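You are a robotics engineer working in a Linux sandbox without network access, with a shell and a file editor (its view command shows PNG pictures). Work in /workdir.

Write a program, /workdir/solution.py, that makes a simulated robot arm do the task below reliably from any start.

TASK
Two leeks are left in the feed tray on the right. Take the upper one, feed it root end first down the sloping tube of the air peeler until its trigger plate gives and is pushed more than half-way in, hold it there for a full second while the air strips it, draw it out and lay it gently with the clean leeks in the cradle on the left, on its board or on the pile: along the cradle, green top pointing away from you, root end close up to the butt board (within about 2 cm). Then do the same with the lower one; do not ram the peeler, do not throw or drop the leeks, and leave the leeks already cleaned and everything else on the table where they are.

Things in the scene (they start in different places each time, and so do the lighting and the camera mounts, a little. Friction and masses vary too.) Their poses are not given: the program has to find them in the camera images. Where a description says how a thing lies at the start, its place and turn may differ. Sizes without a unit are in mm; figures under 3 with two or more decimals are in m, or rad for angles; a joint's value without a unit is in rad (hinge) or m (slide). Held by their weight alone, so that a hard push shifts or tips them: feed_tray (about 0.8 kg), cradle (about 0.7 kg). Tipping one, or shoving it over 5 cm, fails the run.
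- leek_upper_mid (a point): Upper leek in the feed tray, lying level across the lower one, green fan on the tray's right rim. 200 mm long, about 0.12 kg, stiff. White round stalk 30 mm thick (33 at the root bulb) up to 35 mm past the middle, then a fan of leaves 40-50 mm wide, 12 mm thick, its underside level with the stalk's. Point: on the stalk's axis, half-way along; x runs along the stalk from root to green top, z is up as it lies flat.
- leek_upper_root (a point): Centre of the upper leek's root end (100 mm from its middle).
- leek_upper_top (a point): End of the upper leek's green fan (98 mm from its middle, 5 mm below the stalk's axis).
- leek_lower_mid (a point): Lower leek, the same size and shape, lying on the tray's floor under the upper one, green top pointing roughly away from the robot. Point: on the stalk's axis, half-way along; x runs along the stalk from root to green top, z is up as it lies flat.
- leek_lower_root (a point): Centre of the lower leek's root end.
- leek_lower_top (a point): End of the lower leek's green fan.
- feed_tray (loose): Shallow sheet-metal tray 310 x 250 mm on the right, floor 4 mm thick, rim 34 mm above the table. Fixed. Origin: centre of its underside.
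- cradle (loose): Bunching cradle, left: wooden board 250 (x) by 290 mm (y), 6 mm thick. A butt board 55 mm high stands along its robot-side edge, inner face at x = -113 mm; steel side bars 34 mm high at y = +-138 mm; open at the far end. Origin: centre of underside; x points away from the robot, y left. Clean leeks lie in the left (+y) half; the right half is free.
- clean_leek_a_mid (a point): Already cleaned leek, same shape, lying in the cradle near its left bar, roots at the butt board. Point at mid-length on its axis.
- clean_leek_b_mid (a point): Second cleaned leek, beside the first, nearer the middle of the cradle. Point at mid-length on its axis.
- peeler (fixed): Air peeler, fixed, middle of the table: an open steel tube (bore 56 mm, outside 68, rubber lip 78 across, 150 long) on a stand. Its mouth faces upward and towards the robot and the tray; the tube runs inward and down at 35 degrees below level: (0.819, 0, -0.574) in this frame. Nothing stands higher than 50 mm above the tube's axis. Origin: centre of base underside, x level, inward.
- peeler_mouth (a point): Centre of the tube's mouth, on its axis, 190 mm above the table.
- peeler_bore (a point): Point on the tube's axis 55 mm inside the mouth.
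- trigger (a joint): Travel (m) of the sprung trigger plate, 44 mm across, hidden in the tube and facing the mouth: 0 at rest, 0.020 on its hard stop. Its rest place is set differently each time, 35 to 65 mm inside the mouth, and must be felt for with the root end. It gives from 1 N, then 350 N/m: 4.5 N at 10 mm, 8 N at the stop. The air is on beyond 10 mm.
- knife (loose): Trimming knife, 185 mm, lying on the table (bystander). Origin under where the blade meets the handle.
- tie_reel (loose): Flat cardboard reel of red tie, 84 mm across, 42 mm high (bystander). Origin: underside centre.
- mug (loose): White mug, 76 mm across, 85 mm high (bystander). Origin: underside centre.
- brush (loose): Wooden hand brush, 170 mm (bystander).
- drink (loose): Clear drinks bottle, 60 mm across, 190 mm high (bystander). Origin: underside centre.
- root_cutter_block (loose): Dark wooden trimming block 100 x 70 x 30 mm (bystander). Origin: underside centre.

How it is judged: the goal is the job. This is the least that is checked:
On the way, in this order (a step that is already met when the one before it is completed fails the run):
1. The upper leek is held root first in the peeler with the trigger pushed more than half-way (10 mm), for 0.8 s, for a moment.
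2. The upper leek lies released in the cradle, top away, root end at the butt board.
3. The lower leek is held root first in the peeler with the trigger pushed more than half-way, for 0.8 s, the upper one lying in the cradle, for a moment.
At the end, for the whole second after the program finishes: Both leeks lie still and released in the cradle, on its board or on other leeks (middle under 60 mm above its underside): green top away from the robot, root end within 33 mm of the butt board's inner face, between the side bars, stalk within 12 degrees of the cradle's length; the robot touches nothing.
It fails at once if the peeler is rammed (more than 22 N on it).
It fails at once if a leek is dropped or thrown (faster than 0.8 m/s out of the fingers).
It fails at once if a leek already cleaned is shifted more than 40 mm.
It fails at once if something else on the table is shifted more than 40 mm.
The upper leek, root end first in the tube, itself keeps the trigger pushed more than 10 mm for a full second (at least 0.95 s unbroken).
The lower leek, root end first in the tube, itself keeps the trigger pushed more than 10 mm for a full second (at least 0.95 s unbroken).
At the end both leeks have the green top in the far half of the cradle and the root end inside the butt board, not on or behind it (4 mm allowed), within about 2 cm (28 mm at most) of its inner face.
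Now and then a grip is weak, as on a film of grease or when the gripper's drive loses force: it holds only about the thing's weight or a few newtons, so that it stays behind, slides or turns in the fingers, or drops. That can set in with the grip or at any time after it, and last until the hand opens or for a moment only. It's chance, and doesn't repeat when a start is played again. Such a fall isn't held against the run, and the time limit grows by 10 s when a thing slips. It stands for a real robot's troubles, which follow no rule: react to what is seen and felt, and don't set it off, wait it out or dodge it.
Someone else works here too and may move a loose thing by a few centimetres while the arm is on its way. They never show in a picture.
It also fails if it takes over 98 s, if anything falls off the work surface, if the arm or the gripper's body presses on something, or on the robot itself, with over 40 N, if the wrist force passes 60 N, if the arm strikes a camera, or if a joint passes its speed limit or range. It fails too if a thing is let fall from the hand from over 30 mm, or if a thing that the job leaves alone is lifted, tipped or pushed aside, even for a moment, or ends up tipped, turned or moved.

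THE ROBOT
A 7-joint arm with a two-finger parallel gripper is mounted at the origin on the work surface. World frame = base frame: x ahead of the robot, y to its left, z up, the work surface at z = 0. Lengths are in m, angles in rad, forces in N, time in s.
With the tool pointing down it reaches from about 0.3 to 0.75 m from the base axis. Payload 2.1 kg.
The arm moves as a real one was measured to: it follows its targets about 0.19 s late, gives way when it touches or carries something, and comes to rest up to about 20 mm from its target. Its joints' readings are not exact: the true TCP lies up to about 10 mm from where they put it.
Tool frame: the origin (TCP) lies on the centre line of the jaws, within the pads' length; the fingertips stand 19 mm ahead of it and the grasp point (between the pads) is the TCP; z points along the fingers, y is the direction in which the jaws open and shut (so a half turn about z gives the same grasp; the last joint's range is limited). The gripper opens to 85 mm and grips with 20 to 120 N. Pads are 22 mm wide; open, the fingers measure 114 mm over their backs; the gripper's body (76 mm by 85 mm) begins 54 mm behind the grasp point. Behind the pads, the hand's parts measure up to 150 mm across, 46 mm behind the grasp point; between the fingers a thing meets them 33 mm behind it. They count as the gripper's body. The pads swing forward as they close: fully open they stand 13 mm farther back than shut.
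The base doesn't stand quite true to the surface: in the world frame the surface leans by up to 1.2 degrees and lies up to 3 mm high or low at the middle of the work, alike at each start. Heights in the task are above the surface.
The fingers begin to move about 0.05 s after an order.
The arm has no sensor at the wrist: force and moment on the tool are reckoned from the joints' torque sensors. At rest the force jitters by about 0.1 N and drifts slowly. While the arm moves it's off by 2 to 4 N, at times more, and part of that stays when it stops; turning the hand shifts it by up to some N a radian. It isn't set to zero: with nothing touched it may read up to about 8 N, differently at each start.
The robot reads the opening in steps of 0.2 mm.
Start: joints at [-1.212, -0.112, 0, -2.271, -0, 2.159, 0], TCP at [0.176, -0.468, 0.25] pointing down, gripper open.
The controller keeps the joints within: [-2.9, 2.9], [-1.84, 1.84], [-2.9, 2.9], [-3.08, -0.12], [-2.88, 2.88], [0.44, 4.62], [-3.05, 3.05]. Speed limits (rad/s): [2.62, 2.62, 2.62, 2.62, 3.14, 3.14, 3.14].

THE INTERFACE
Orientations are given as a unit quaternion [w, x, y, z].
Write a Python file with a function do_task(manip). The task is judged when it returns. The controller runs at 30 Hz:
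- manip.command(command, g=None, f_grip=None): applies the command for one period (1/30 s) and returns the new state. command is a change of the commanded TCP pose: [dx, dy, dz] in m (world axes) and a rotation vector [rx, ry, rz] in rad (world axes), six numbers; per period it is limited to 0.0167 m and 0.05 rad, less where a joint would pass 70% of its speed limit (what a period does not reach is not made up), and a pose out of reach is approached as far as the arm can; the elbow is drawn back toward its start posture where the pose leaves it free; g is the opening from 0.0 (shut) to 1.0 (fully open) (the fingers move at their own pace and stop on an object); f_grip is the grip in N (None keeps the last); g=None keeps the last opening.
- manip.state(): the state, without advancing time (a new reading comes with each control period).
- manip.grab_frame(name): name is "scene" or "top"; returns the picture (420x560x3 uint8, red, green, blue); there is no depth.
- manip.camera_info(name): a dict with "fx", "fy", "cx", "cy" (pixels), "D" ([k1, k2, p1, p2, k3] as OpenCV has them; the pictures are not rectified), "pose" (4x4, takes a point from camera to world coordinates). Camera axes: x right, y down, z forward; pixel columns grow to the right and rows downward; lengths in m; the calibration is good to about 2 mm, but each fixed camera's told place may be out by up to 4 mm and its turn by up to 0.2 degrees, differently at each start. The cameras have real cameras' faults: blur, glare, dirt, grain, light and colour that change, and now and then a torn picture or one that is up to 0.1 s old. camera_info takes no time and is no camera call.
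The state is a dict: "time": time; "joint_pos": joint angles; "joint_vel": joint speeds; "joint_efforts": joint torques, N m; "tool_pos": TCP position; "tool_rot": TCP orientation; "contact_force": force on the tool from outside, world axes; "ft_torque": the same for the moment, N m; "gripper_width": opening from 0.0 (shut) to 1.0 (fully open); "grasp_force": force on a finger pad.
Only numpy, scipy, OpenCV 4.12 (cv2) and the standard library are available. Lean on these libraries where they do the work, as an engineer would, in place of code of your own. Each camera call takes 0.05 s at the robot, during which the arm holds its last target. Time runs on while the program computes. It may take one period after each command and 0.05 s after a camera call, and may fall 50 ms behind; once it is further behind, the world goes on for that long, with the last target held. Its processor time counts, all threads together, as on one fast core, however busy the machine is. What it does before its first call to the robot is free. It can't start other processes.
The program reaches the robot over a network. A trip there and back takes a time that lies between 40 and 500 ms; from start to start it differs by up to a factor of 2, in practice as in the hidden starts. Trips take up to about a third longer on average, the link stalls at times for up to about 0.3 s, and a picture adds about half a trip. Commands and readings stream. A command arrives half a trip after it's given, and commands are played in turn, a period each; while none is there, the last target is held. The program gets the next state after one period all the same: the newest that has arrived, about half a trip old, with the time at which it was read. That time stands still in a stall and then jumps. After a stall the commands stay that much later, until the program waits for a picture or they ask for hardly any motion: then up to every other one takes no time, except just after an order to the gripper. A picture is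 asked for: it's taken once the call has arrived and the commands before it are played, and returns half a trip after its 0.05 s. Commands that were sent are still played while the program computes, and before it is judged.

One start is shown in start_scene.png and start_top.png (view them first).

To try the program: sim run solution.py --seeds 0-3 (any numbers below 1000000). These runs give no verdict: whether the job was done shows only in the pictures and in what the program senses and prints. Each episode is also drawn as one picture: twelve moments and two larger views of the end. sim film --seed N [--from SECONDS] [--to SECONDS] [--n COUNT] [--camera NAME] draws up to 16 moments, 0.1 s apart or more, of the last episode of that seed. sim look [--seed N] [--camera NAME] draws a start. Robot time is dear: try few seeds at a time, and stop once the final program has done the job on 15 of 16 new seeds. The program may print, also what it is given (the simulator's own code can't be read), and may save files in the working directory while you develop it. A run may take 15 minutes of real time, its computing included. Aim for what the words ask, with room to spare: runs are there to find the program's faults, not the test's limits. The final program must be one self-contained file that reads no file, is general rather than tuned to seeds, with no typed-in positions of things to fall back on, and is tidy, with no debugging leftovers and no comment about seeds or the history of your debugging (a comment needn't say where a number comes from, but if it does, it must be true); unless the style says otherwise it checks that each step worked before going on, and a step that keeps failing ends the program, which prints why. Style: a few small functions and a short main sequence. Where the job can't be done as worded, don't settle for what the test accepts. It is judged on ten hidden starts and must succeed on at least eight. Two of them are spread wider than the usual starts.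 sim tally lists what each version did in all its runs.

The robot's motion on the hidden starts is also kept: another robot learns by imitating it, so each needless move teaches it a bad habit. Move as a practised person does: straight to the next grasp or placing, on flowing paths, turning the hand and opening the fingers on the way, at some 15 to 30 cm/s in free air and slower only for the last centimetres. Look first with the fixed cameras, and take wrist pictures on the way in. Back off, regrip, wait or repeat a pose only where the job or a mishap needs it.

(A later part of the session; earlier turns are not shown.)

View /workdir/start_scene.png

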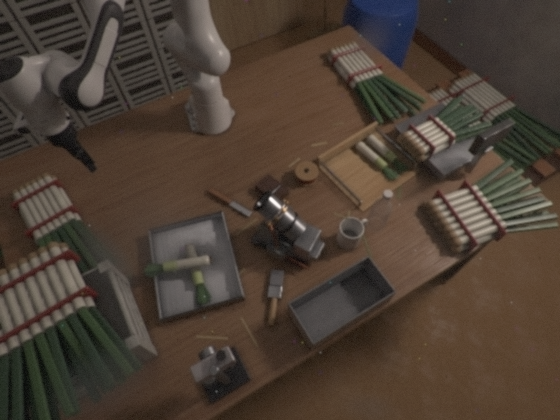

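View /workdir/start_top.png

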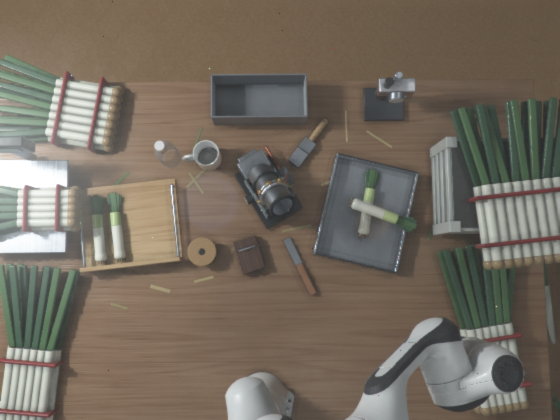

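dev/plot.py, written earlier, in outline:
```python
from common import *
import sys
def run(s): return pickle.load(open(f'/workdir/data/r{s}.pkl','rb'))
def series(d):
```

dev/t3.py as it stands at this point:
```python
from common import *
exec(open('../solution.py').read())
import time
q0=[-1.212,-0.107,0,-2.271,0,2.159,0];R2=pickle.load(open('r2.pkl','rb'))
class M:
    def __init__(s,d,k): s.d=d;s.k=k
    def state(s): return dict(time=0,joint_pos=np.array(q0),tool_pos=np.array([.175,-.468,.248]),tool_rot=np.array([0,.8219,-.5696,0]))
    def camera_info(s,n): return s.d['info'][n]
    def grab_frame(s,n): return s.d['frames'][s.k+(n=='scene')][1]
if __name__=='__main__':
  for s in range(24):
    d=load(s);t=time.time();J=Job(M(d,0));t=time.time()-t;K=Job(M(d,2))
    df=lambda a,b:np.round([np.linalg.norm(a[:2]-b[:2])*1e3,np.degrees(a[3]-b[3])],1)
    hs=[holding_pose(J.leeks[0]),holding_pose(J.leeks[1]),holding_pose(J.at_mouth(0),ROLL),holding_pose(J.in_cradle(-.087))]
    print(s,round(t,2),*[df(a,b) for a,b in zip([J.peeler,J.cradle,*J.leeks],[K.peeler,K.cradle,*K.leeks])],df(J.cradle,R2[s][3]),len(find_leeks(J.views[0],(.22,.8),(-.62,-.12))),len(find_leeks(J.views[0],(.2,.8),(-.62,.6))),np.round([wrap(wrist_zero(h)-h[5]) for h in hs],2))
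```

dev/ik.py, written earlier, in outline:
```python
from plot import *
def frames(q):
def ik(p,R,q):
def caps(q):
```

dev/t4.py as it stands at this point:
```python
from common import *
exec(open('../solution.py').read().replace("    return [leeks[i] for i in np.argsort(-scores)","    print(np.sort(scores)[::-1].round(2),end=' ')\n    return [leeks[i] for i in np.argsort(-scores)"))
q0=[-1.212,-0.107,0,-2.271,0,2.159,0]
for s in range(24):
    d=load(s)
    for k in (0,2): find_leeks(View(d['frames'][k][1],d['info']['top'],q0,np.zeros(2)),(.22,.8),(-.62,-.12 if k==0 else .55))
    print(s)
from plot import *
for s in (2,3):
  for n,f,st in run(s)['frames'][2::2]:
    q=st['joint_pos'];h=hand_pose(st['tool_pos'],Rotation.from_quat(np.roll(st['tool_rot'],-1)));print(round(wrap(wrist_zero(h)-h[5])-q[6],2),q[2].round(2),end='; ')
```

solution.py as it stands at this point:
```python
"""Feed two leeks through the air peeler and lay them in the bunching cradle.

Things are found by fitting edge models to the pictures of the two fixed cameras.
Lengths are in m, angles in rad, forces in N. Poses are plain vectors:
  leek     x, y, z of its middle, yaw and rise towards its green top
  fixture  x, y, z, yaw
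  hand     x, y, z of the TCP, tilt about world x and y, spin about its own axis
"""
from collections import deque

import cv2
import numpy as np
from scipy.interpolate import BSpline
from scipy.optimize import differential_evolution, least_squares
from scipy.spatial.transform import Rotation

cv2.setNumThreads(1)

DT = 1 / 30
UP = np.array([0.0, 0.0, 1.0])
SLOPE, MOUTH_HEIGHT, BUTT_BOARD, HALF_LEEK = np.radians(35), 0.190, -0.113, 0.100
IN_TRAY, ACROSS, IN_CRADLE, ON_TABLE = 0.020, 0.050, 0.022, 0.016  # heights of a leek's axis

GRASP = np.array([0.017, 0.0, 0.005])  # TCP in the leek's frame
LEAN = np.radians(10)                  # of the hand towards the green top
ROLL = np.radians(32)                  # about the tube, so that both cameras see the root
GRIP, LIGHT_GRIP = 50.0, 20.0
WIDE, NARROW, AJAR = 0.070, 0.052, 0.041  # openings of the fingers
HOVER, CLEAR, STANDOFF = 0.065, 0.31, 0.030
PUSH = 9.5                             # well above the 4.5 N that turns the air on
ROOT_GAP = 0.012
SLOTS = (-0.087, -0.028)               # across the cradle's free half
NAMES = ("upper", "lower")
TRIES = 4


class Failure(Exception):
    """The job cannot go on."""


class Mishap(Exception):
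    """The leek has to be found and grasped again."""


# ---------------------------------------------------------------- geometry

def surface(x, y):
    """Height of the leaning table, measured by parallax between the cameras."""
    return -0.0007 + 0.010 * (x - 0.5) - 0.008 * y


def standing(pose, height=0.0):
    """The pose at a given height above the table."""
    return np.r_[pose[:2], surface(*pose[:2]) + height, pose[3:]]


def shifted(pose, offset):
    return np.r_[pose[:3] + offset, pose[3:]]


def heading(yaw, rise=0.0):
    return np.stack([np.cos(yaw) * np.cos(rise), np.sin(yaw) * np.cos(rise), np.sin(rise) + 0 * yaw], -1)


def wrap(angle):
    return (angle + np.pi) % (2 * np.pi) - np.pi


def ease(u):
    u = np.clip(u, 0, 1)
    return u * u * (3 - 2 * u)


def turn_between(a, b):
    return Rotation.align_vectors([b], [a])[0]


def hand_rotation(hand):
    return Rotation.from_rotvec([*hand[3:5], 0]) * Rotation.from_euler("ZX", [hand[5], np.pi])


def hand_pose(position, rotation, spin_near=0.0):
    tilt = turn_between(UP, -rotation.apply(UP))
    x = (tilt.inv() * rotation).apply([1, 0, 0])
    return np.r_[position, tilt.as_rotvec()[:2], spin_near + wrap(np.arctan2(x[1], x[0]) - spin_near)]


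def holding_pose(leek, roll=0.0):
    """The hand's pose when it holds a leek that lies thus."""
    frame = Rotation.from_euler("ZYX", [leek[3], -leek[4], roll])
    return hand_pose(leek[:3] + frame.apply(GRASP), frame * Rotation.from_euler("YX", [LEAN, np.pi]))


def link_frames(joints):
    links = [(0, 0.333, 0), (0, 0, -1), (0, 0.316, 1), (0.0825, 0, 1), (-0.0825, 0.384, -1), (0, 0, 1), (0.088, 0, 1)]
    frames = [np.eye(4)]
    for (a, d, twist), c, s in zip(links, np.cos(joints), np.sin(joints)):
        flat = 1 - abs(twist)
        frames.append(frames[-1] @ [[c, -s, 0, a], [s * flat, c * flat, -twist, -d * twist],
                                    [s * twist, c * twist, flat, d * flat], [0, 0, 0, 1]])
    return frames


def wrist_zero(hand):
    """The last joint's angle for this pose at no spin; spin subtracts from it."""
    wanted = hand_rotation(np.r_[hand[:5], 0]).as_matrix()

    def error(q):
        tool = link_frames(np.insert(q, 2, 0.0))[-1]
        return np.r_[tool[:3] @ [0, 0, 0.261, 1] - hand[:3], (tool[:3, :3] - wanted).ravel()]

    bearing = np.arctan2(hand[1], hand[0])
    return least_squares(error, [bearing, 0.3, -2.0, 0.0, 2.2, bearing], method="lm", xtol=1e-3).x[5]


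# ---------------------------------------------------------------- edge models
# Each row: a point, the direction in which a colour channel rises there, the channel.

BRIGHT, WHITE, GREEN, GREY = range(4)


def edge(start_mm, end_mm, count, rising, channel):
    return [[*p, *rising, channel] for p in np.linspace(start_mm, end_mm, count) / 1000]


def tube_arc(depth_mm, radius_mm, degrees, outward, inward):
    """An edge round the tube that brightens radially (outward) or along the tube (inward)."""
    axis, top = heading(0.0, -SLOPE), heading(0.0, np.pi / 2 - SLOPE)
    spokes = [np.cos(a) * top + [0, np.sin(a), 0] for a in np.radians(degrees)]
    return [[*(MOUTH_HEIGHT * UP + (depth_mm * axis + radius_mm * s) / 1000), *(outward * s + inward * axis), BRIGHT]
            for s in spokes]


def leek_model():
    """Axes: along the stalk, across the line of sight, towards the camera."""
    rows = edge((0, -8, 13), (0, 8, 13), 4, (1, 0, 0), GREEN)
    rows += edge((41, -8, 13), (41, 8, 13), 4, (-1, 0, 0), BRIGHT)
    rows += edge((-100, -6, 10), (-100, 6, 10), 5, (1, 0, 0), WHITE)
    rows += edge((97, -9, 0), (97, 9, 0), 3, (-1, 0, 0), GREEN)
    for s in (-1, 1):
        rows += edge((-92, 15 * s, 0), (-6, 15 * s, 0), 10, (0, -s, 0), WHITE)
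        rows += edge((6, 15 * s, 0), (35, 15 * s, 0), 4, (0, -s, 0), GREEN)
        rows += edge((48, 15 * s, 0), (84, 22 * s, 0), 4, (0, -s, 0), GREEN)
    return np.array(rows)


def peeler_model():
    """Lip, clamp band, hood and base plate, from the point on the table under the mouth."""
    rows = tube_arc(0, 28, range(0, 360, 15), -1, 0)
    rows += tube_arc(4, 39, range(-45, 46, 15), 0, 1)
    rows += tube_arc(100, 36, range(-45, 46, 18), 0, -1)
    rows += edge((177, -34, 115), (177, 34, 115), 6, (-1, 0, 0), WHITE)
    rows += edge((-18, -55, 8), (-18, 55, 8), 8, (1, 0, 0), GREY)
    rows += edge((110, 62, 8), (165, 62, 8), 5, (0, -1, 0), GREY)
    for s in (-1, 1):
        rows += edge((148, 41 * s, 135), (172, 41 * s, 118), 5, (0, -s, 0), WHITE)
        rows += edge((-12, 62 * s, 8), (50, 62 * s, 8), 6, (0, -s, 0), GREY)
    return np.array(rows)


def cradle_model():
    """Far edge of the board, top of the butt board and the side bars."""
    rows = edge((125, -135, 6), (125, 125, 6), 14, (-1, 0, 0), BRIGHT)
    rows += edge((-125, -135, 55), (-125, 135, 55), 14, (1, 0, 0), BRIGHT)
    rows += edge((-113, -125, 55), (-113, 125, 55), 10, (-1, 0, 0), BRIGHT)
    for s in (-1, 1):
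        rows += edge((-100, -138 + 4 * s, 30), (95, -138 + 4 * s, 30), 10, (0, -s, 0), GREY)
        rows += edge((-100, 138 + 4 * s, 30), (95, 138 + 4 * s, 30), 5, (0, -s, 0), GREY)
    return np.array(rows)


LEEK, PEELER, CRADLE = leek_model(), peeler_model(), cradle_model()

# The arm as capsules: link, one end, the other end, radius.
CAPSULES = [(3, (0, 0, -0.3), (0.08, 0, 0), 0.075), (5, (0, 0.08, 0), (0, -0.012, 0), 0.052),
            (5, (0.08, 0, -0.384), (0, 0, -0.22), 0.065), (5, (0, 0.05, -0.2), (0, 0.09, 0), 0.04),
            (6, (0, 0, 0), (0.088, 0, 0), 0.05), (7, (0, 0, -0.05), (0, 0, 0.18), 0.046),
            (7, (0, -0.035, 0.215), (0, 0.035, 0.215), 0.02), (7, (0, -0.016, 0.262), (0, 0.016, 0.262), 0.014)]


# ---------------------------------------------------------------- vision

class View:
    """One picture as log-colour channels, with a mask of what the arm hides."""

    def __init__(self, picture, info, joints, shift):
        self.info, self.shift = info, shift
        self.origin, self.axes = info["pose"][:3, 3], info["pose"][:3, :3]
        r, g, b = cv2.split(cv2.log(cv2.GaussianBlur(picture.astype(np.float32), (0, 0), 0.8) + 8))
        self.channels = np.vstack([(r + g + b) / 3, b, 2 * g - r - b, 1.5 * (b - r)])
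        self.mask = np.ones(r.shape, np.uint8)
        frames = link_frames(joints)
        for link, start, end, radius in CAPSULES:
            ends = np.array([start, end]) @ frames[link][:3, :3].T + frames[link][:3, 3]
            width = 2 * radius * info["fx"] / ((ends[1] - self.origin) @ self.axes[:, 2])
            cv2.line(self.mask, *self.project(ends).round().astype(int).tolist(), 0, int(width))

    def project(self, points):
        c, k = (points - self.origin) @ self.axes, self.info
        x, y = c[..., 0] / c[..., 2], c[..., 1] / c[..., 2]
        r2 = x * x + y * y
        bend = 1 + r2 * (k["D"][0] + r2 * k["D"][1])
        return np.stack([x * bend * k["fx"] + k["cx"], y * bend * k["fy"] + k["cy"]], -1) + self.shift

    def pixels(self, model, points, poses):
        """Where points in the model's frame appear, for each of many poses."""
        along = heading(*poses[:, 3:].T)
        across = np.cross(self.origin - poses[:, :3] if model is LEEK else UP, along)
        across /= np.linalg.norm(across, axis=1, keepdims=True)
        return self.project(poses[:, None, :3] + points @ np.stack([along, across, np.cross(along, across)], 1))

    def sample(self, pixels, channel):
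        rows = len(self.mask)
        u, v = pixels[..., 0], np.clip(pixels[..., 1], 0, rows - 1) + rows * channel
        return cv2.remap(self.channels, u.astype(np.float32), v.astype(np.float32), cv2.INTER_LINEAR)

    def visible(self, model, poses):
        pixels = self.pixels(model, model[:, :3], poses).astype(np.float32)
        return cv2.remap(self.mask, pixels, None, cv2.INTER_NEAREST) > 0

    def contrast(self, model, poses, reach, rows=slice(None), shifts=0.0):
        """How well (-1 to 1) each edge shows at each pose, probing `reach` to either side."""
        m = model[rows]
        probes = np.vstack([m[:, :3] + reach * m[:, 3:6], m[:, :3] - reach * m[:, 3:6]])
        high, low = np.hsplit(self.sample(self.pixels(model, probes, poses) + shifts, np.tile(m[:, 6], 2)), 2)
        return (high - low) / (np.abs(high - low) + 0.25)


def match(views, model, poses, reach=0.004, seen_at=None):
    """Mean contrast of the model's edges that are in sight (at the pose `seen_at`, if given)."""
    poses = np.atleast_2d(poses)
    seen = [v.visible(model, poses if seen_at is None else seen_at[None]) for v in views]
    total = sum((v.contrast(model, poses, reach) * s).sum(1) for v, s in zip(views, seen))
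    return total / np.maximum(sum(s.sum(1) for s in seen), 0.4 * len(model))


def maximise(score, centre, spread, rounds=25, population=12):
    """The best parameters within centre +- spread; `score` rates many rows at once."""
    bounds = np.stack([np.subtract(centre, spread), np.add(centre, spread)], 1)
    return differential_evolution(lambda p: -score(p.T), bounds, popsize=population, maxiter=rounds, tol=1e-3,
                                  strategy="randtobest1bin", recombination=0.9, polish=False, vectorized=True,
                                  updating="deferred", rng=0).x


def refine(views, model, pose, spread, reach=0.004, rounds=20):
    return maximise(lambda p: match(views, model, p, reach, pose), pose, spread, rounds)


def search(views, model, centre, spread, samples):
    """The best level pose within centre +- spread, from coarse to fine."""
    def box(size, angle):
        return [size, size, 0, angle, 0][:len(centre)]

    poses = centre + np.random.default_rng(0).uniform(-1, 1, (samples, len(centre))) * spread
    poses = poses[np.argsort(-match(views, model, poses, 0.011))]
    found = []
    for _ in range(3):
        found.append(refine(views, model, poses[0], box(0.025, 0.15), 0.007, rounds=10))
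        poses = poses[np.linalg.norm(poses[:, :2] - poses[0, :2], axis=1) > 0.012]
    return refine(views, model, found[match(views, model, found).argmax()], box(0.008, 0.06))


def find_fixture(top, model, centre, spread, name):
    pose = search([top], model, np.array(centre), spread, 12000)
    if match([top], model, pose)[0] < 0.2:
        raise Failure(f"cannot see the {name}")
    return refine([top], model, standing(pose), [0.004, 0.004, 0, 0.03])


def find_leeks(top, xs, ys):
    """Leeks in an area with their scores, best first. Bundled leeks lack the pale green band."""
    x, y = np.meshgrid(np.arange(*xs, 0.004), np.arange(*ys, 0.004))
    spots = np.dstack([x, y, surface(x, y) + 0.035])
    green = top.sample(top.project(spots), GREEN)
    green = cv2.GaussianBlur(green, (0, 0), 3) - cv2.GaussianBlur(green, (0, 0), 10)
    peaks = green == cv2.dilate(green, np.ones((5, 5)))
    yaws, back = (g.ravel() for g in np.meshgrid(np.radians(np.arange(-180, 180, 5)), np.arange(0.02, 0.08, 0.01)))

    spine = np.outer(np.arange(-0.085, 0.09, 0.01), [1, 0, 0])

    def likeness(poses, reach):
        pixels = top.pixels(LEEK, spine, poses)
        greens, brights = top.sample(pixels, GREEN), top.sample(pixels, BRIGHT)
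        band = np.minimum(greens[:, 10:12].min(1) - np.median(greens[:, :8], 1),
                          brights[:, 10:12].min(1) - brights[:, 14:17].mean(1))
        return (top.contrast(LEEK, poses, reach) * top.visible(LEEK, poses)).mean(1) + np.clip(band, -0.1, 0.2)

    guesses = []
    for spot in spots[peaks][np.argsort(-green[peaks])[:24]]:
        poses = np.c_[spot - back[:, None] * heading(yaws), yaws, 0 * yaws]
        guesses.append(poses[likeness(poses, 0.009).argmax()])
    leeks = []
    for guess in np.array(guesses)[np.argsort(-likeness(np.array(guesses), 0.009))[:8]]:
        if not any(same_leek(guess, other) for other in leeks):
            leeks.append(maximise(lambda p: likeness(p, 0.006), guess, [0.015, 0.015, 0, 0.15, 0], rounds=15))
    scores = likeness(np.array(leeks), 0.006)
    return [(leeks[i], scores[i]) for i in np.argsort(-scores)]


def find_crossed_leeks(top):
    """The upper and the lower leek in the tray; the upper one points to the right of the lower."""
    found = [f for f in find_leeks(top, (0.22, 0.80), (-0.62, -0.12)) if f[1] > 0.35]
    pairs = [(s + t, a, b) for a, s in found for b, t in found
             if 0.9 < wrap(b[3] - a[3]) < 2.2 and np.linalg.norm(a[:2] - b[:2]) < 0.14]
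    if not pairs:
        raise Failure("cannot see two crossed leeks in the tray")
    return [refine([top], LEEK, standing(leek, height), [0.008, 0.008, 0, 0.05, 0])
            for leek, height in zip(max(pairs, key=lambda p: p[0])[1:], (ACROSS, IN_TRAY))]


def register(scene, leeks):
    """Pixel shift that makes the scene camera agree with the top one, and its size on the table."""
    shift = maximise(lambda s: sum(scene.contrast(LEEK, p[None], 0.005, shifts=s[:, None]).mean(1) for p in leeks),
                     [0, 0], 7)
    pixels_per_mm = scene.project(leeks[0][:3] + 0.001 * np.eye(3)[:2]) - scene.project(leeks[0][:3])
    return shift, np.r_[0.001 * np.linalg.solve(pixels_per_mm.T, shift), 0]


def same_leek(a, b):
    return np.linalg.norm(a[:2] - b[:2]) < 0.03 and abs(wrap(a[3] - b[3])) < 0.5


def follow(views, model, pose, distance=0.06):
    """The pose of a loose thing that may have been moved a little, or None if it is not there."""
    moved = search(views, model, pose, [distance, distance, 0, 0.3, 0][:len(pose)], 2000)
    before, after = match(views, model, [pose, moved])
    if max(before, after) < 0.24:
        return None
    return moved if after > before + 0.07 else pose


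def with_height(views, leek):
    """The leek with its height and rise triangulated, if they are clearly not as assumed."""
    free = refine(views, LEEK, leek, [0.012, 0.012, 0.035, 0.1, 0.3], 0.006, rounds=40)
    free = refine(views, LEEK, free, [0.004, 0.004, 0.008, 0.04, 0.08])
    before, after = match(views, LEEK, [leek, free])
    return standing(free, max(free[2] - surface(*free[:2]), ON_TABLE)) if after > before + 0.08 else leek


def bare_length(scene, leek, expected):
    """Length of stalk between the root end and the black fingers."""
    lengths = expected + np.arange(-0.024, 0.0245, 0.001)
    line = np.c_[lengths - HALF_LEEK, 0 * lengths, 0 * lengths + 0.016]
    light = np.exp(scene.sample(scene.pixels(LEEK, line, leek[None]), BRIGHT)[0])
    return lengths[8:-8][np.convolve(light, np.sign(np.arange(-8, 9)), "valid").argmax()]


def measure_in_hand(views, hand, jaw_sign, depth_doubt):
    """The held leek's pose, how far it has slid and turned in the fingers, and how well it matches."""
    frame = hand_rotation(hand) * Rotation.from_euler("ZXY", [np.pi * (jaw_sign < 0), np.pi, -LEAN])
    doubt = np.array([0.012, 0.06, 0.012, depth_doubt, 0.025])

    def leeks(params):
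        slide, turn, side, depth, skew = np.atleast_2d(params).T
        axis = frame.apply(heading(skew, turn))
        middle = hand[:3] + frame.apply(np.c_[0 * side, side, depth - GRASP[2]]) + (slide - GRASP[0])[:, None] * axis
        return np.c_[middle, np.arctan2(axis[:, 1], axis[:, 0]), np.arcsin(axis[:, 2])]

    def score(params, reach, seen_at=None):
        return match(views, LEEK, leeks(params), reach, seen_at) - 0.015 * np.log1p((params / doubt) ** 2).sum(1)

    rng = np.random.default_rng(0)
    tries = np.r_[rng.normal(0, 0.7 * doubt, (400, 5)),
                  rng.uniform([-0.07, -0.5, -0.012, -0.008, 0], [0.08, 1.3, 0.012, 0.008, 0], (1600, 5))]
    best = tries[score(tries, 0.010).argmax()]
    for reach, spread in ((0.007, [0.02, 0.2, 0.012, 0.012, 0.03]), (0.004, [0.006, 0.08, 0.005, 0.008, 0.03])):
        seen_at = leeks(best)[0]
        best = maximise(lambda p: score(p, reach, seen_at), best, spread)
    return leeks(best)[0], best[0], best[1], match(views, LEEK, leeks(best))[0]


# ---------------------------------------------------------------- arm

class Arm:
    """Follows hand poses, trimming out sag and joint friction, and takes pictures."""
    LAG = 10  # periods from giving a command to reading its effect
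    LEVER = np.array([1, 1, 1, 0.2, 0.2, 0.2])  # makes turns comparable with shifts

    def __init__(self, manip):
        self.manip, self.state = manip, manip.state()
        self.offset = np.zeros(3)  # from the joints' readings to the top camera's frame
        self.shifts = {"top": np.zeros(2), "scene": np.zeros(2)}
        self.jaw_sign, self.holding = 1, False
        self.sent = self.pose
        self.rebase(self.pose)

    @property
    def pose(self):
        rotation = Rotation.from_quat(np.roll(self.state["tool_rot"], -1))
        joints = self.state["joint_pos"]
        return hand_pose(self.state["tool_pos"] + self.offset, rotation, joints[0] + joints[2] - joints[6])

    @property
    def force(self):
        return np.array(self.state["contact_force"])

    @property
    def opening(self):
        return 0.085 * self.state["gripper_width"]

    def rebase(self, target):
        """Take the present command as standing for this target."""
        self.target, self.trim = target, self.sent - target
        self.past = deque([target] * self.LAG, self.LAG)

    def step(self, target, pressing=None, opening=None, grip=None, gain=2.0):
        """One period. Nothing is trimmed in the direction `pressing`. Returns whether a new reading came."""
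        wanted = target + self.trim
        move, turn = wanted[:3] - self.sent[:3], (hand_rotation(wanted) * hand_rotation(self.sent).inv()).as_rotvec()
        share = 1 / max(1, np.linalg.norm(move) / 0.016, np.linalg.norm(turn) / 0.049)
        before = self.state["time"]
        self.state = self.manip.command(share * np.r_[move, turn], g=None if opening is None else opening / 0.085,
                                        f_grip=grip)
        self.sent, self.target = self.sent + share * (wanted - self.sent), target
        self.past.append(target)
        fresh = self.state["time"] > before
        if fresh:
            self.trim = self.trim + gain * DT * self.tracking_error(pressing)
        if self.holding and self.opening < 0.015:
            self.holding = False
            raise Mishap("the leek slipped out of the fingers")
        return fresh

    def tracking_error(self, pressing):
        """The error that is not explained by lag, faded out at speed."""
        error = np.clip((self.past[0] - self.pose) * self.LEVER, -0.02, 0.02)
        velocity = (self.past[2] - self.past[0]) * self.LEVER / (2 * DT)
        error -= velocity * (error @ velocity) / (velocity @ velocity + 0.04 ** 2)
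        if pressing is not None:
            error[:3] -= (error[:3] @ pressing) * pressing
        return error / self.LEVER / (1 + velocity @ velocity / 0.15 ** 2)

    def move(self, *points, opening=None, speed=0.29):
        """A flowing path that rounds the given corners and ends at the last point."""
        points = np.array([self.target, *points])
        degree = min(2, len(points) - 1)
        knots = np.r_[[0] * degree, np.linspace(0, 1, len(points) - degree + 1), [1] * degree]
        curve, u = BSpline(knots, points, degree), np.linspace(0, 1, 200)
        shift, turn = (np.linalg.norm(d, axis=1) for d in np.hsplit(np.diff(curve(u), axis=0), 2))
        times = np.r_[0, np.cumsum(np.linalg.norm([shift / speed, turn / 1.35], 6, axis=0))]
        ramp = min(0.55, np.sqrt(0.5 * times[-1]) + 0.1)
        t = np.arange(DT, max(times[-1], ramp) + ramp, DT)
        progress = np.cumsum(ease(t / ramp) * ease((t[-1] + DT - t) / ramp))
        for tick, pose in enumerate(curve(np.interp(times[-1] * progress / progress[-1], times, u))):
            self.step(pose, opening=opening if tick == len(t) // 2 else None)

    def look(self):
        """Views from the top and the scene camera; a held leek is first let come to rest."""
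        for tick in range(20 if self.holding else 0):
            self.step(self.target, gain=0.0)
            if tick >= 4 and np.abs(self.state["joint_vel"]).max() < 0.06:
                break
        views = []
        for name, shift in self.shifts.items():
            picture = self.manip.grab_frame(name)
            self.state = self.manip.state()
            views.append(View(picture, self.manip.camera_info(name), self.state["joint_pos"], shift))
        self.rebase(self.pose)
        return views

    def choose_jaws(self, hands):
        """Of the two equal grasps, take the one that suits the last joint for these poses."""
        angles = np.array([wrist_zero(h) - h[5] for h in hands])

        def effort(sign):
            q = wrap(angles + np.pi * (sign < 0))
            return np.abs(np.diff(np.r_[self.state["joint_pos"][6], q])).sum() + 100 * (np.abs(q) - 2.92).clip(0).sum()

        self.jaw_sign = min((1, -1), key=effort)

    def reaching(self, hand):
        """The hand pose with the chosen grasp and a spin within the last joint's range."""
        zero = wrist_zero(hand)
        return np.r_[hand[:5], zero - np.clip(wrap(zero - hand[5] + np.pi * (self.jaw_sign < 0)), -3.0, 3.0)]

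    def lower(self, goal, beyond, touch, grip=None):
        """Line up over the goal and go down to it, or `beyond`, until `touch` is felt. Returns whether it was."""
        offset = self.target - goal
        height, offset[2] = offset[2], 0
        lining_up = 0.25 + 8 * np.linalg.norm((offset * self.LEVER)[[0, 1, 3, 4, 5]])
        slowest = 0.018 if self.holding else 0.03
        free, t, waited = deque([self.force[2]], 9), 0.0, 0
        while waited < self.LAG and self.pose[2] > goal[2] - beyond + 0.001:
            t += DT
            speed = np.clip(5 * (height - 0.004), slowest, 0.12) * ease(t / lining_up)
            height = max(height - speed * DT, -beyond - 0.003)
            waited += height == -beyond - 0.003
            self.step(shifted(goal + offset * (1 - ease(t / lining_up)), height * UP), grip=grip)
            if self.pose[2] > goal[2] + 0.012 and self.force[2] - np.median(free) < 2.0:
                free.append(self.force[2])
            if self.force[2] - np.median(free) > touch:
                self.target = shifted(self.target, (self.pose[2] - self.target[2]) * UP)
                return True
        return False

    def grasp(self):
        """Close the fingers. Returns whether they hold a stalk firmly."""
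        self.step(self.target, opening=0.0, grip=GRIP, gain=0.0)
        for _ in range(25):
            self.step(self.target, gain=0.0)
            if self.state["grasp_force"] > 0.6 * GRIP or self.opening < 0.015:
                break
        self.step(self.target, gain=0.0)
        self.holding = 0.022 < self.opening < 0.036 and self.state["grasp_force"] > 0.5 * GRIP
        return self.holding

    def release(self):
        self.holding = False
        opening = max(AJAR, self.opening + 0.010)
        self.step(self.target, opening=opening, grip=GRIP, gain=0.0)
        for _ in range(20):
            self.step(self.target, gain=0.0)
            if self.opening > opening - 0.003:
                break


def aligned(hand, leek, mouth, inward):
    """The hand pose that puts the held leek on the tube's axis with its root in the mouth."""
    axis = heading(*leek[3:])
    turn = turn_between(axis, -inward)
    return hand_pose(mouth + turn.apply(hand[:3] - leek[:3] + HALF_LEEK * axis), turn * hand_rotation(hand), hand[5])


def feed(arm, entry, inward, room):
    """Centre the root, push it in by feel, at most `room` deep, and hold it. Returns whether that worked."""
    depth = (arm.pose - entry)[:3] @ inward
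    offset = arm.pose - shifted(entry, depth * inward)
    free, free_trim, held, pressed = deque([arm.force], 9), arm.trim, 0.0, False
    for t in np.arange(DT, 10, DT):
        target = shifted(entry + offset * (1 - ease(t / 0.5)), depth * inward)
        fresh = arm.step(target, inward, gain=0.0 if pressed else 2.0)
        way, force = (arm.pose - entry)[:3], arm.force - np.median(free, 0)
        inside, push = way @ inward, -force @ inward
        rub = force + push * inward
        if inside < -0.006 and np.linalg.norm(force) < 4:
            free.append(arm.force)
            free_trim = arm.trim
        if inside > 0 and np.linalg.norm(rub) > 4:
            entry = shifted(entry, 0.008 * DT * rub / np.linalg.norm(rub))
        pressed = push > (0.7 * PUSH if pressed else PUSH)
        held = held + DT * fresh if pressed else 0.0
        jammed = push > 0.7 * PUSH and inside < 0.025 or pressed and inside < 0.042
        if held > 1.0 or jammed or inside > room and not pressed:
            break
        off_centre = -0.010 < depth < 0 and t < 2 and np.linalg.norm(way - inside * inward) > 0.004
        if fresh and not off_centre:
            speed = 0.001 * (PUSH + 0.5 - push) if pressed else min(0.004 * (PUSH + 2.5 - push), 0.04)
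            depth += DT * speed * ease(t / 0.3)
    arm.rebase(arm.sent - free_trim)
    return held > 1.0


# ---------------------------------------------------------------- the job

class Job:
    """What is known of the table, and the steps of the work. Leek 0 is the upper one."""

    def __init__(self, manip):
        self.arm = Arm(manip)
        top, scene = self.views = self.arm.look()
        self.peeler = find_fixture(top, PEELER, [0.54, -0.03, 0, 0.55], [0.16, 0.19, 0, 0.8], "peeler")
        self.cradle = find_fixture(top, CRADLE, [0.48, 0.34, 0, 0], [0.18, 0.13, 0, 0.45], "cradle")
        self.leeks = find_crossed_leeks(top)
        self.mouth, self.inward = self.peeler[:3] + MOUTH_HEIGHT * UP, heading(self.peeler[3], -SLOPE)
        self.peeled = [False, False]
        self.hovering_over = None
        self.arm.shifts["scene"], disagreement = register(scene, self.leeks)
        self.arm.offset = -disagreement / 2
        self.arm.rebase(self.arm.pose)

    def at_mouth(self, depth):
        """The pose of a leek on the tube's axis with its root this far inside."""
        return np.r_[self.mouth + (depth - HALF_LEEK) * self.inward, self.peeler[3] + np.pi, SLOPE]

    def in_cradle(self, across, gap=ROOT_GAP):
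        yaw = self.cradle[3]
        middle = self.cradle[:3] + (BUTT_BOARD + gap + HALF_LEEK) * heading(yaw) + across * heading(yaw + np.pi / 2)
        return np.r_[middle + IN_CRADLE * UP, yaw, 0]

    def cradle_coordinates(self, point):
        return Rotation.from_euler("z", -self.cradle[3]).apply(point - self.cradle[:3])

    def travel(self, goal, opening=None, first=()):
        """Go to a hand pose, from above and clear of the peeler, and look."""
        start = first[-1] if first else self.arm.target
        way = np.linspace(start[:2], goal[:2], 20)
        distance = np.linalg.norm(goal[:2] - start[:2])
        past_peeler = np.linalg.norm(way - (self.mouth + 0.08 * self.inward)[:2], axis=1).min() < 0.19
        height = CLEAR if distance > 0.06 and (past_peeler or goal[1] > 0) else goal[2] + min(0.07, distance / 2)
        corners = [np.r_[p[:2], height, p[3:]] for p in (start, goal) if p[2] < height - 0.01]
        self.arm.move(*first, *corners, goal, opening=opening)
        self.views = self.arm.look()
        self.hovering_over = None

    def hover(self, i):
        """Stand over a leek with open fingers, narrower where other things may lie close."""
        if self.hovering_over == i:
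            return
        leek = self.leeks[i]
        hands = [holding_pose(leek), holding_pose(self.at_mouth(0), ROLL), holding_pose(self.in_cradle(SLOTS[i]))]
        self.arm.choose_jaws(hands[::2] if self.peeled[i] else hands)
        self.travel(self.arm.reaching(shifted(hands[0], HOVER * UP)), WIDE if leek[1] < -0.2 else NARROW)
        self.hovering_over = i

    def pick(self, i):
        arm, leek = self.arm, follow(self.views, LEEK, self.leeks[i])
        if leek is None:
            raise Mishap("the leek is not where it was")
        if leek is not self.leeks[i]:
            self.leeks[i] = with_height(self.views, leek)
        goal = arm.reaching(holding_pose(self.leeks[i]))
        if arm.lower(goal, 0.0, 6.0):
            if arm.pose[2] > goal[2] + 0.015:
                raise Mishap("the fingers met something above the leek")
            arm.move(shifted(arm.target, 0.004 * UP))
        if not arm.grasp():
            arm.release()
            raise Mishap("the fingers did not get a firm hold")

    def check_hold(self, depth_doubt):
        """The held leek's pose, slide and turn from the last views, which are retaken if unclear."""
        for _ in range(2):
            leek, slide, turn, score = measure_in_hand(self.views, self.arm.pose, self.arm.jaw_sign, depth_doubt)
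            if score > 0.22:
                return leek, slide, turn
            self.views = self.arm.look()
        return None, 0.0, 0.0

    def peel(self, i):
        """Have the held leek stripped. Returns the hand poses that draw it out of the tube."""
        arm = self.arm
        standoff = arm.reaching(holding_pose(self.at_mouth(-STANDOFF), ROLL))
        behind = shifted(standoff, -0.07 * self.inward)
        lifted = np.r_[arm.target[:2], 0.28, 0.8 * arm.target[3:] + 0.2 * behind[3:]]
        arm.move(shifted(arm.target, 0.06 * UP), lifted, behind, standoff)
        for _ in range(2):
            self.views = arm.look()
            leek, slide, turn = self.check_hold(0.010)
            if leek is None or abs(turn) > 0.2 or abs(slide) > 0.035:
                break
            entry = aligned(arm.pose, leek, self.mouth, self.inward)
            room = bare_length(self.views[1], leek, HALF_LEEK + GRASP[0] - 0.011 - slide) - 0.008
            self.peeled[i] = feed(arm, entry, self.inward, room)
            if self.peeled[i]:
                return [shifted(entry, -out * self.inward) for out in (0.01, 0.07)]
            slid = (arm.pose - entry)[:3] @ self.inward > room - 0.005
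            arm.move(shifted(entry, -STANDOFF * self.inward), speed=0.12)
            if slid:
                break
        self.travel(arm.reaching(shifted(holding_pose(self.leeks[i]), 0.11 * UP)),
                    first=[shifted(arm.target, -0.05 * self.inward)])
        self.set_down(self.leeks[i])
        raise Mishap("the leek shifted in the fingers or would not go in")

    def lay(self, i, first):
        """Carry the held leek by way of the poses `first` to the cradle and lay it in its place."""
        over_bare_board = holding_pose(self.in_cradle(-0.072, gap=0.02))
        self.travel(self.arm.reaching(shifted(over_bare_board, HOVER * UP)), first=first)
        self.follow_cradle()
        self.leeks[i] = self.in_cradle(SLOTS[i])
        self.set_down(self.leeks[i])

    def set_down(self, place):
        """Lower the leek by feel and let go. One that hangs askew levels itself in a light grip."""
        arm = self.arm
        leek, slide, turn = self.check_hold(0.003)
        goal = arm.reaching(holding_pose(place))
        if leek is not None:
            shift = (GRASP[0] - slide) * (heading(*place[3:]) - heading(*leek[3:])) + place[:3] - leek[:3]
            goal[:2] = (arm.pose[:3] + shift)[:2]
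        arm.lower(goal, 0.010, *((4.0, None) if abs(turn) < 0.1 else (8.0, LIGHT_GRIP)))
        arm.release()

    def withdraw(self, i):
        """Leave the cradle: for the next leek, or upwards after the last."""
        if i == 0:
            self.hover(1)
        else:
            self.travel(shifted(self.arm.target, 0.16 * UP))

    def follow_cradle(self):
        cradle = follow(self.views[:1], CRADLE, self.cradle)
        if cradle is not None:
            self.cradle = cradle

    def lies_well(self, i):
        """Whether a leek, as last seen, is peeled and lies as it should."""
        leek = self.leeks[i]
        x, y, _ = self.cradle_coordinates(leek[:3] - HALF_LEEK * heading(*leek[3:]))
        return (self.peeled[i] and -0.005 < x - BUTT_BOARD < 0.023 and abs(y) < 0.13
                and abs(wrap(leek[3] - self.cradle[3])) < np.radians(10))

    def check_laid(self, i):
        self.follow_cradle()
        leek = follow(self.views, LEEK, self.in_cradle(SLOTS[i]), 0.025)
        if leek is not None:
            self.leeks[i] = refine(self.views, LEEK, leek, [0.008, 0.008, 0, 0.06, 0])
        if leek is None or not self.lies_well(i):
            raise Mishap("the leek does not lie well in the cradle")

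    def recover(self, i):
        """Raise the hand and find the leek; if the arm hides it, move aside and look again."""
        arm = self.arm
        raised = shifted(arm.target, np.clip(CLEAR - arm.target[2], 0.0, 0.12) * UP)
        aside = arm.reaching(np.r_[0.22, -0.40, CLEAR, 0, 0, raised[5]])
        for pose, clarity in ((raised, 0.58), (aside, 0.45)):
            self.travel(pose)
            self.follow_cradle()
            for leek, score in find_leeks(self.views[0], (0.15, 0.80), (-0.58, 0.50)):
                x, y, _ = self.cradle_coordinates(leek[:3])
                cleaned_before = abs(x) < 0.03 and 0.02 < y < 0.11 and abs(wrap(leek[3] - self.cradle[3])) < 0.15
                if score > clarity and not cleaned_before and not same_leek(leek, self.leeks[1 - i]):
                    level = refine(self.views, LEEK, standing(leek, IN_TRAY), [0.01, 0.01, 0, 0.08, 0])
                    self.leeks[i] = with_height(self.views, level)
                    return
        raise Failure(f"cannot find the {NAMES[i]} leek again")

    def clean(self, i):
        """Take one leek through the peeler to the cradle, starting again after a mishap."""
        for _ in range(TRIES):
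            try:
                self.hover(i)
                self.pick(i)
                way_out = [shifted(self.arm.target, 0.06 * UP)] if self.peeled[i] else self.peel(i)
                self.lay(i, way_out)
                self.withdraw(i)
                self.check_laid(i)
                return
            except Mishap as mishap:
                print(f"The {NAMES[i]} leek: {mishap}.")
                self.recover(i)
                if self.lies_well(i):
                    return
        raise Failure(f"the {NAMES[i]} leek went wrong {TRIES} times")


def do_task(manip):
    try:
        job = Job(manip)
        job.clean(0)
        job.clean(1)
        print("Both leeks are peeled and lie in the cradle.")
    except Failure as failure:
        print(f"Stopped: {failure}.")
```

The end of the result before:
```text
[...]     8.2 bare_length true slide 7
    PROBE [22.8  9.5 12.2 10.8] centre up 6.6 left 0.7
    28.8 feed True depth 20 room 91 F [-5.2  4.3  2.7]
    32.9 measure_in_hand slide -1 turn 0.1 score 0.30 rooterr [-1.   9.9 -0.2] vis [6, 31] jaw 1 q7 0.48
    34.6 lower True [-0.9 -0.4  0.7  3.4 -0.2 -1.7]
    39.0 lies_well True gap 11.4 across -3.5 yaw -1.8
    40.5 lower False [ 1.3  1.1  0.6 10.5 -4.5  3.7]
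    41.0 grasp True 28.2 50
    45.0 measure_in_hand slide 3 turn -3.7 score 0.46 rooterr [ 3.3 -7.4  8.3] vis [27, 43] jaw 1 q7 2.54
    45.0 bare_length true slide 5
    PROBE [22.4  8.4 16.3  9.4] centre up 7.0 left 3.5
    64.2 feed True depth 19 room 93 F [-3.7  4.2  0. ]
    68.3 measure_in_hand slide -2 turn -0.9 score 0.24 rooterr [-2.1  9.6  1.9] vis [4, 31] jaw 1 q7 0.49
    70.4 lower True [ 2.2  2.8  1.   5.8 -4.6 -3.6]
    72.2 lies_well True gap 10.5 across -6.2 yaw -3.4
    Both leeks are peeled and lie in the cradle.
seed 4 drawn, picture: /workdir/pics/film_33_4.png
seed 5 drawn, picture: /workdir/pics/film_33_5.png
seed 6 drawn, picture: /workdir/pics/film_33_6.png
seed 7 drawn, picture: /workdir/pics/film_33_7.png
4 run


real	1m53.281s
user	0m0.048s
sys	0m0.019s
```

```bash
cd /workdir/dev; python3 plot.py 7 8 30; cat > t6.py <<'E'
from plot import *
import t3
src=open('../solution.py').read()
def variant(lit,fan=0):
    g={};s=src.replace("poses[:, None, :3] + points @",f"(poses[:, :3]+({lit}*across*across[:,2:] if model is LEEK else 0))[:,None] + points @");exec(s,g);return g
truth={4:[None,(9.6,4.3),(7.2,4.8)],5:[(10.7,-.3),(9.5,-2.4)],6:[(6.9,1.7),(7.9,2.3)],7:[(6.6,.7),(7,3.5)]}
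for lit in (0,.004,.008):
  G=variant(lit);print('lit',lit)
  for s in (4,5,6,7):
    d=run(s);J=G['Job'](t3.M(dict(info=d['info'],frames=d['frames']),0));k=0
    left=np.cross(G['UP'],J.inward);left/=np.linalg.norm(left);up=np.cross(J.inward,left)
    for t,name,nf,r in d['marks']:
        if name!='measure_in_hand' or t>76: continue
        V=[G['View'](f,d['info'][n],st['joint_pos'],J.arm.shifts[n]) for n,f,st in d['frames'][nf-2:nf]];J.arm.state=d['frames'][nf-1][2];h=J.arm.pose
        mouth=h[2]>.2;sign=1 if abs(G['wrap'](h[5]-r[0][3]))<1.5 else -1
        n=G['measure_in_hand'](V,h,sign,.01 if mouth else .003);root=lambda p:p[:3]-.1*G['heading'](*p[3:]);e=(root(n[0])-root(r[0]))*1e3
        if mouth:
            if truth[s][k]: print(' ',s,'mouth residual up,left',np.round([truth[s][k][0]+e@up,truth[s][k][1]+e@left],1),'turn',np.degrees(n[2]).round(1),round(n[3],3))
            k+=1
        else: print('        cradle',e.round(1),np.degrees(n[2]).round(1),round(n[3],3))
E
python3 t6.py
```

View /tmp/p.png

```text
lit 0
  4 mouth residual up,left [9.6 4.3] turn -2.3 0.49
        cradle [0. 0. 0.] -1.6 0.408
  4 mouth residual up,left [7.2 4.8] turn -2.5 0.521
        cradle [0. 0. 0.] -1.6 0.399
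  5 mouth residual up,left [10.7 -0.3] turn -2.1 0.519
        cradle [0. 0. 0.] -6.1 0.388
  5 mouth residual up,left [ 9.5 -2.4] turn -2.6 0.543
        cradle [0. 0. 0.] -6.5 0.409
  6 mouth residual up,left [6.9 1.7] turn -2.1 0.452
        cradle [0. 0. 0.] -11.0 0.379
  6 mouth residual up,left [7.9 2.3] turn -5.3 0.45
        cradle [0. 0. 0.] -13.1 0.356
  7 mouth residual up,left [6.6 0.7] turn -2.6 0.452
        cradle [0. 0. 0.] 0.1 0.295
  7 mouth residual up,left [7.  3.5] turn -3.7 0.463
        cradle [0. 0. 0.] -0.9 0.237
lit 0.004
  4 mouth residual up,left [7.9 3.6] turn -2.0 0.502
        cradle [-2.2 -3.1  2. ] -2.4 0.391
  4 mouth residual up,left [5.1 4.5] turn -2.3 0.53
        cradle [-0.9 -1.2  0.1] -1.5 0.387
  5 mouth residual up,left [10.6 -1.1] turn -2.0 0.529
        cradle [-3.8 -0.3 -4. ] -4.1 0.398
  5 mouth residual up,left [ 9.  -2.8] turn -2.7 0.548
        cradle [-1.1 -1.1 -0.7] -6.3 0.402
  6 mouth residual up,left [5.8 1.7] turn -1.8 0.456
        cradle [-1.2 -1.3  1.9] -11.9 0.39
  6 mouth residual up,left [6.7 2. ] turn -4.4 0.449
        cradle [-24.2   8.8 -26.7] -1.4 0.39
  7 mouth residual up,left [5.5 1.4] turn -2.8 0.471
        cradle [-1.1 -0.5  0.5] -0.1 0.325
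  7 mouth residual up,left [6.  3.4] turn -3.7 0.475
        cradle [-0.1 -1.1  1.3] -1.5 0.299
lit 0.008
  4 mouth residual up,left [7.8 4.2] turn -2.0 0.505
        cradle [-4.4 -3.2  1.2] -2.1 0.398
  4 mouth residual up,left [4.9 5.1] turn -2.2 0.531
        cradle [-3.1 -2.2  1. ] -1.9 0.401
  5 mouth residual up,left [10.  -1.9] turn -1.3 0.534
        cradle [-3.2 -1.7 -1.9] -5.0 0.398
  5 mouth residual up,left [ 7.4 -3. ] turn -2.1 0.553
        cradle [-2.5 -2.6  0.5] -6.5 0.406
  6 mouth residual up,left [5.5 1.4] turn -1.6 0.457
        cradle [  8.1  -0.5 -23.2] -1.1 0.398
  6 mouth residual up,left [6.5 1.2] turn -3.5 0.445
        cradle [-27.3   8.6 -30.5] -0.2 0.383
  7 mouth residual up,left [5.  0.8] turn -2.7 0.474
        cradle [-1.9 -3.3  1.3] -0.3 0.327
  7 mouth residual up,left [5.  3.5] turn -3.5 0.467
        cradle [-4.2 -0.2 -1.4] -0.5 0.321
```

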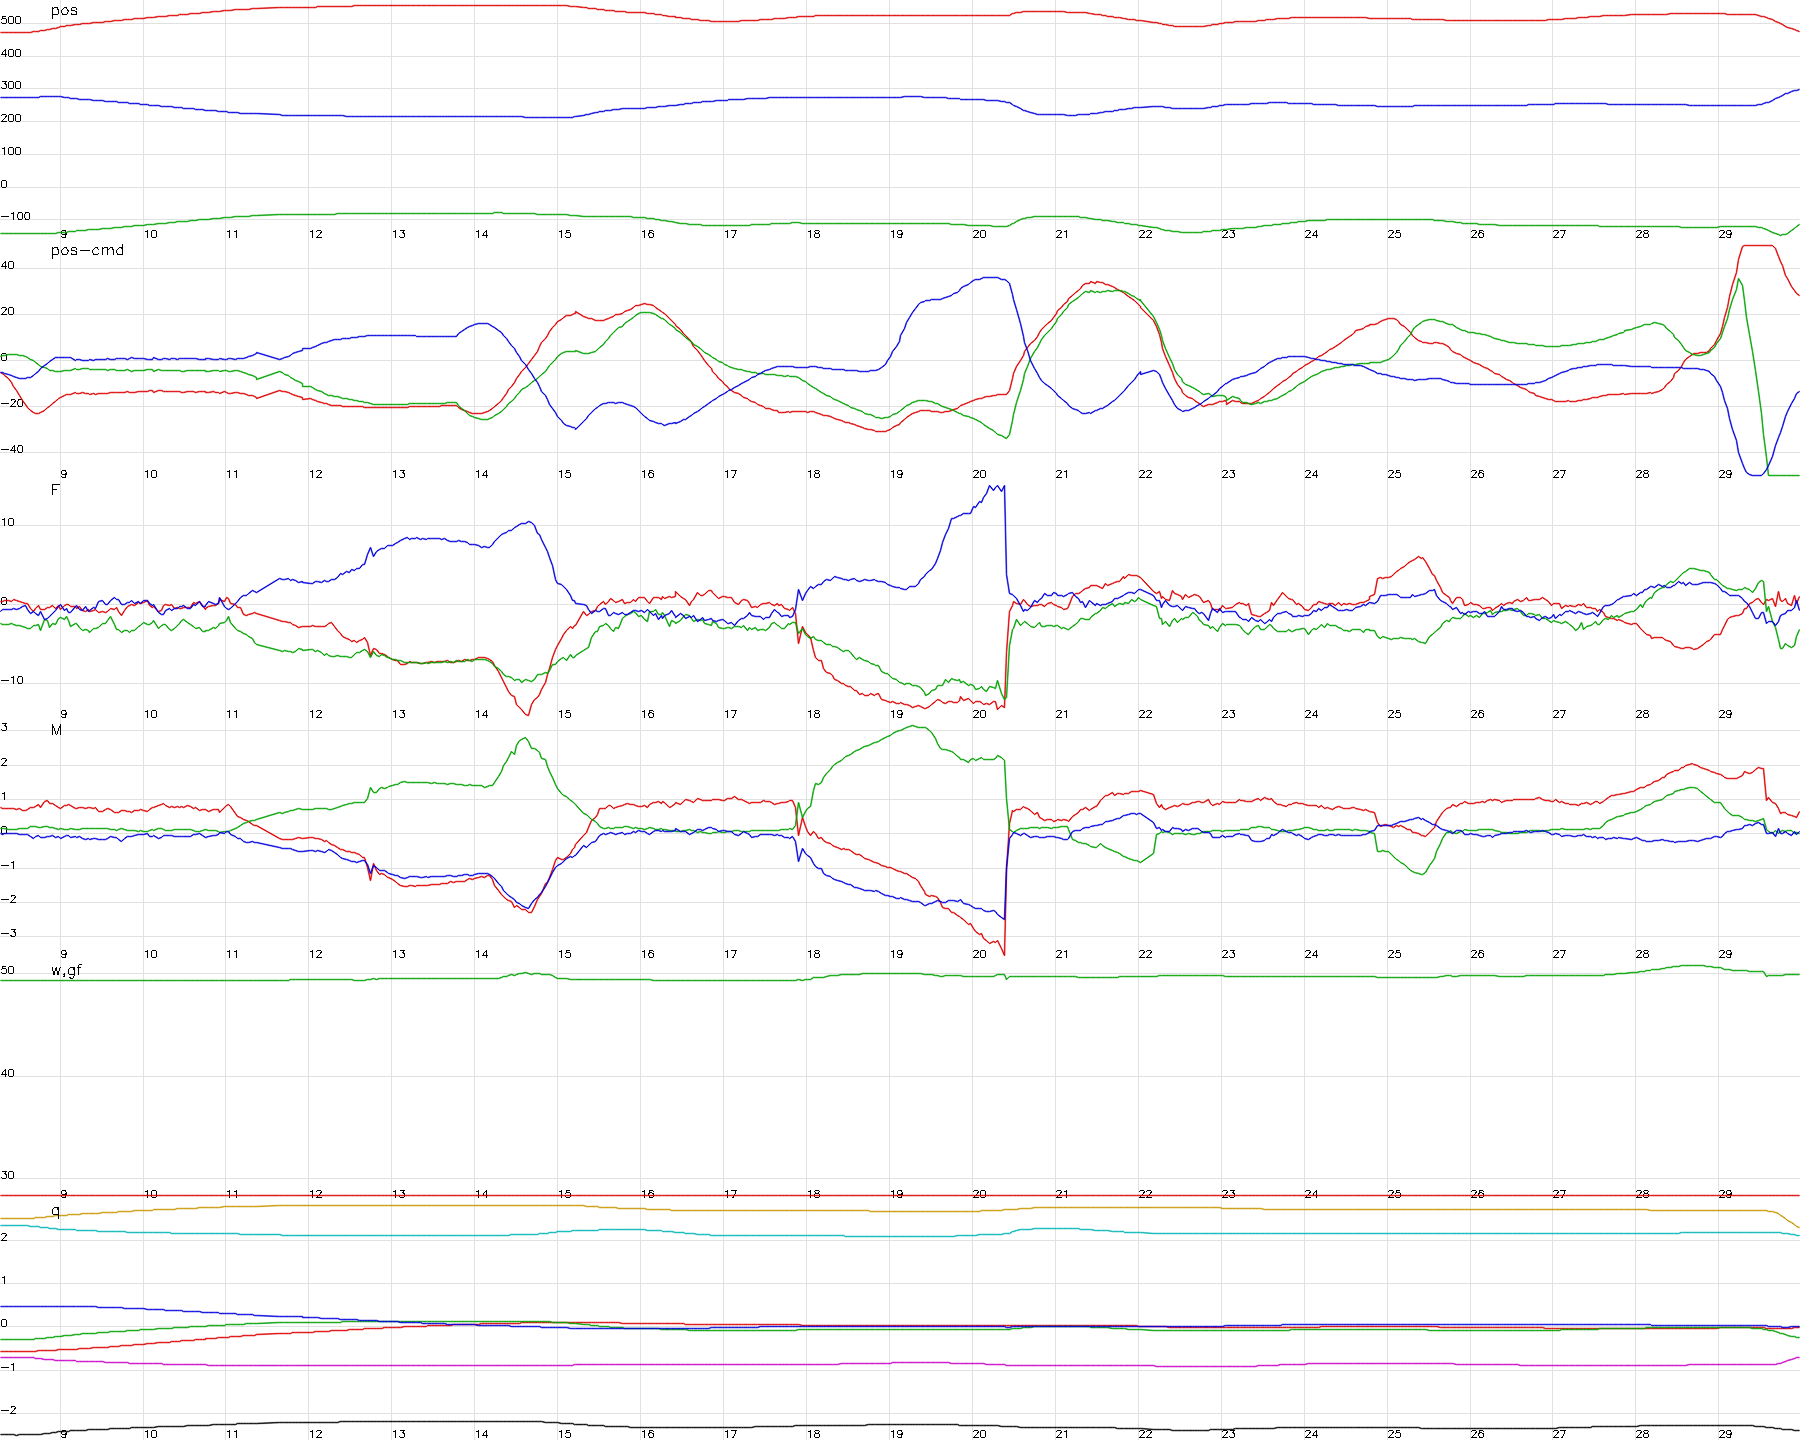

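```bash
cd /workdir; python3 - <<'E'
s=open('solution.py').read()
def rep(a,b):
    global s
    assert s.count(a)==1,a
    s=s.replace(a,b)
rep('''        return self.project(poses[:, None, :3] + points @ np.stack''','''        origins = poses[:, :3]
        if model is LEEK:  # seen from aside, a stalk lit from above seems to lie higher
            origins = origins + 0.007 * across * across[:, 2:]
        return self.project(origins[:, None] + points @ np.stack''')
rep('''    arm.rebase(arm.sent - free_trim)
''','''    loaded, unloaded = arm.sent, arm.pose + free_trim
    arm.trim = np.zeros(6)
    for u in np.linspace(0, 1, 6)[1:]:
        arm.step(loaded + u * (unloaded - loaded), gain=0.0)
    arm.rebase(unloaded - free_trim)
''')
rep("GRIP, LIGHT_GRIP = 50.0","GRIP, LIGHT_GRIP = 65.0")
rep("self.arm.offset = -disagreement / 2","self.arm.offset = READING_BIAS - disagreement / 2")
rep('NAMES = (','READING_BIAS = np.array([0, 0.005, 0])  # the cameras see the TCP this far from its reading, on average\nNAMES = (')
rep("ROLL = np.radians(32)                  # about the tube, so that both cameras see the root","ROLL, CRADLE_ROLL = np.radians([32, -16])  # about a held leek, so that both cameras see its root")
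rep("holding_pose(self.in_cradle(-0.072, gap=0.02))","holding_pose(self.in_cradle(-0.072, gap=0.02), CRADLE_ROLL)")
rep("        arm, leek = self.arm, follow(self.views, LEEK, self.leeks[i])\n","        arm, leek = self.arm, follow(self.views, LEEK, self.leeks[i], 0.02 if self.just_found else 0.06)\n        self.just_found = False\n")
rep("        self.hovering_over = None\n        self.arm.shifts","        self.hovering_over, self.just_found = None, False\n        self.arm.shifts")
rep("self.leeks[i] = with_height(self.views, level)","self.leeks[i], self.just_found = with_height(self.views, level), True")
open('solution.py','w').write(s)
E
cd dev; cat > t7.py <<'E'
from ik import ik,frames,load,np
import t3
from t3 import *
Js=[Job(M(load(s),0)) for s in range(24)]
for roll in (0,-12,-16,-20,-25):
    o=[]
    for s,J in enumerate(Js):
        l=shifted(J.in_cradle(-.072,.02),HOVER*UP);h=holding_pose(l,np.radians(roll));q=ik(h[:3],hand_rotation(h),np.array([.5,.5,0,-1.8,0,2.1,.4]));d=load(s)
        v=[View(d['frames'][0][1],d['info'][n],q,np.zeros(2)).visible(LEEK,l[None])[0] for n in('top','scene')]
        o.append([v[0].sum(),v[0][8:13].sum(),v[1].sum(),q[6]])
    print(roll,np.percentile(o,[0,15,50,100],axis=0).round(2).T.tolist())
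E
python3 t7.py
cat > probe.py <<'E'
_feed0=feed
def feed(arm,entry,inward,room):
    left=np.cross(UP,inward);left/=np.linalg.norm(left);up=np.cross(inward,left);out=[]
    ok=_feed0(arm,entry,inward,room)
    if not ok or getattr(REC,'probed',0): return ok
    REC.probed=1
    c=shifted(entry,.026*inward);arm.move(c,speed=.04)
    for d in (up,-up,left,-left):
        for _ in range(20): arm.step(c)
        F=[];P=[]
        for k in range(90):
            arm.step(shifted(c,d*k*.0004));F.append(-arm.force@d);P.append((arm.pose-c)[:3])
            if k>16 and F[-1]-np.median(F[10:16])>2.2: break
        out.append([P[-1]@d*1e3,P[-1]@inward*1e3]);arm.move(c)
    o=np.array(out);print('PROBE',o.round(1).T.tolist(),'centre up',round((o[0,0]-o[1,0])/2,1),'left',round((o[2,0]-o[3,0])/2,1))
    return ok
E
```

```text
0 [[4.0, 5.45, 9.0, 15.0], [0.0, 0.0, 0.0, 5.0], [23.0, 29.0, 31.0, 35.0], [0.21, 0.34, 0.42, 0.59]]
-12 [[13.0, 18.0, 22.0, 33.0], [0.0, 0.0, 0.0, 4.0], [27.0, 31.0, 35.5, 39.0], [0.41, 0.55, 0.63, 0.81]]
-16 [[17.0, 22.45, 25.0, 32.0], [0.0, 0.0, 0.0, 5.0], [29.0, 33.0, 36.5, 40.0], [0.46, 0.6, 0.68, 0.87]]
-20 [[23.0, 23.45, 27.0, 33.0], [0.0, 0.0, 0.0, 5.0], [31.0, 35.0, 37.5, 41.0], [0.5, 0.64, 0.73, 0.92]]
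-25 [[25.0, 26.0, 30.0, 37.0], [0.0, 0.0, 0.0, 5.0], [33.0, 35.45, 38.5, 43.0], [0.55, 0.69, 0.79, 0.98]]
```

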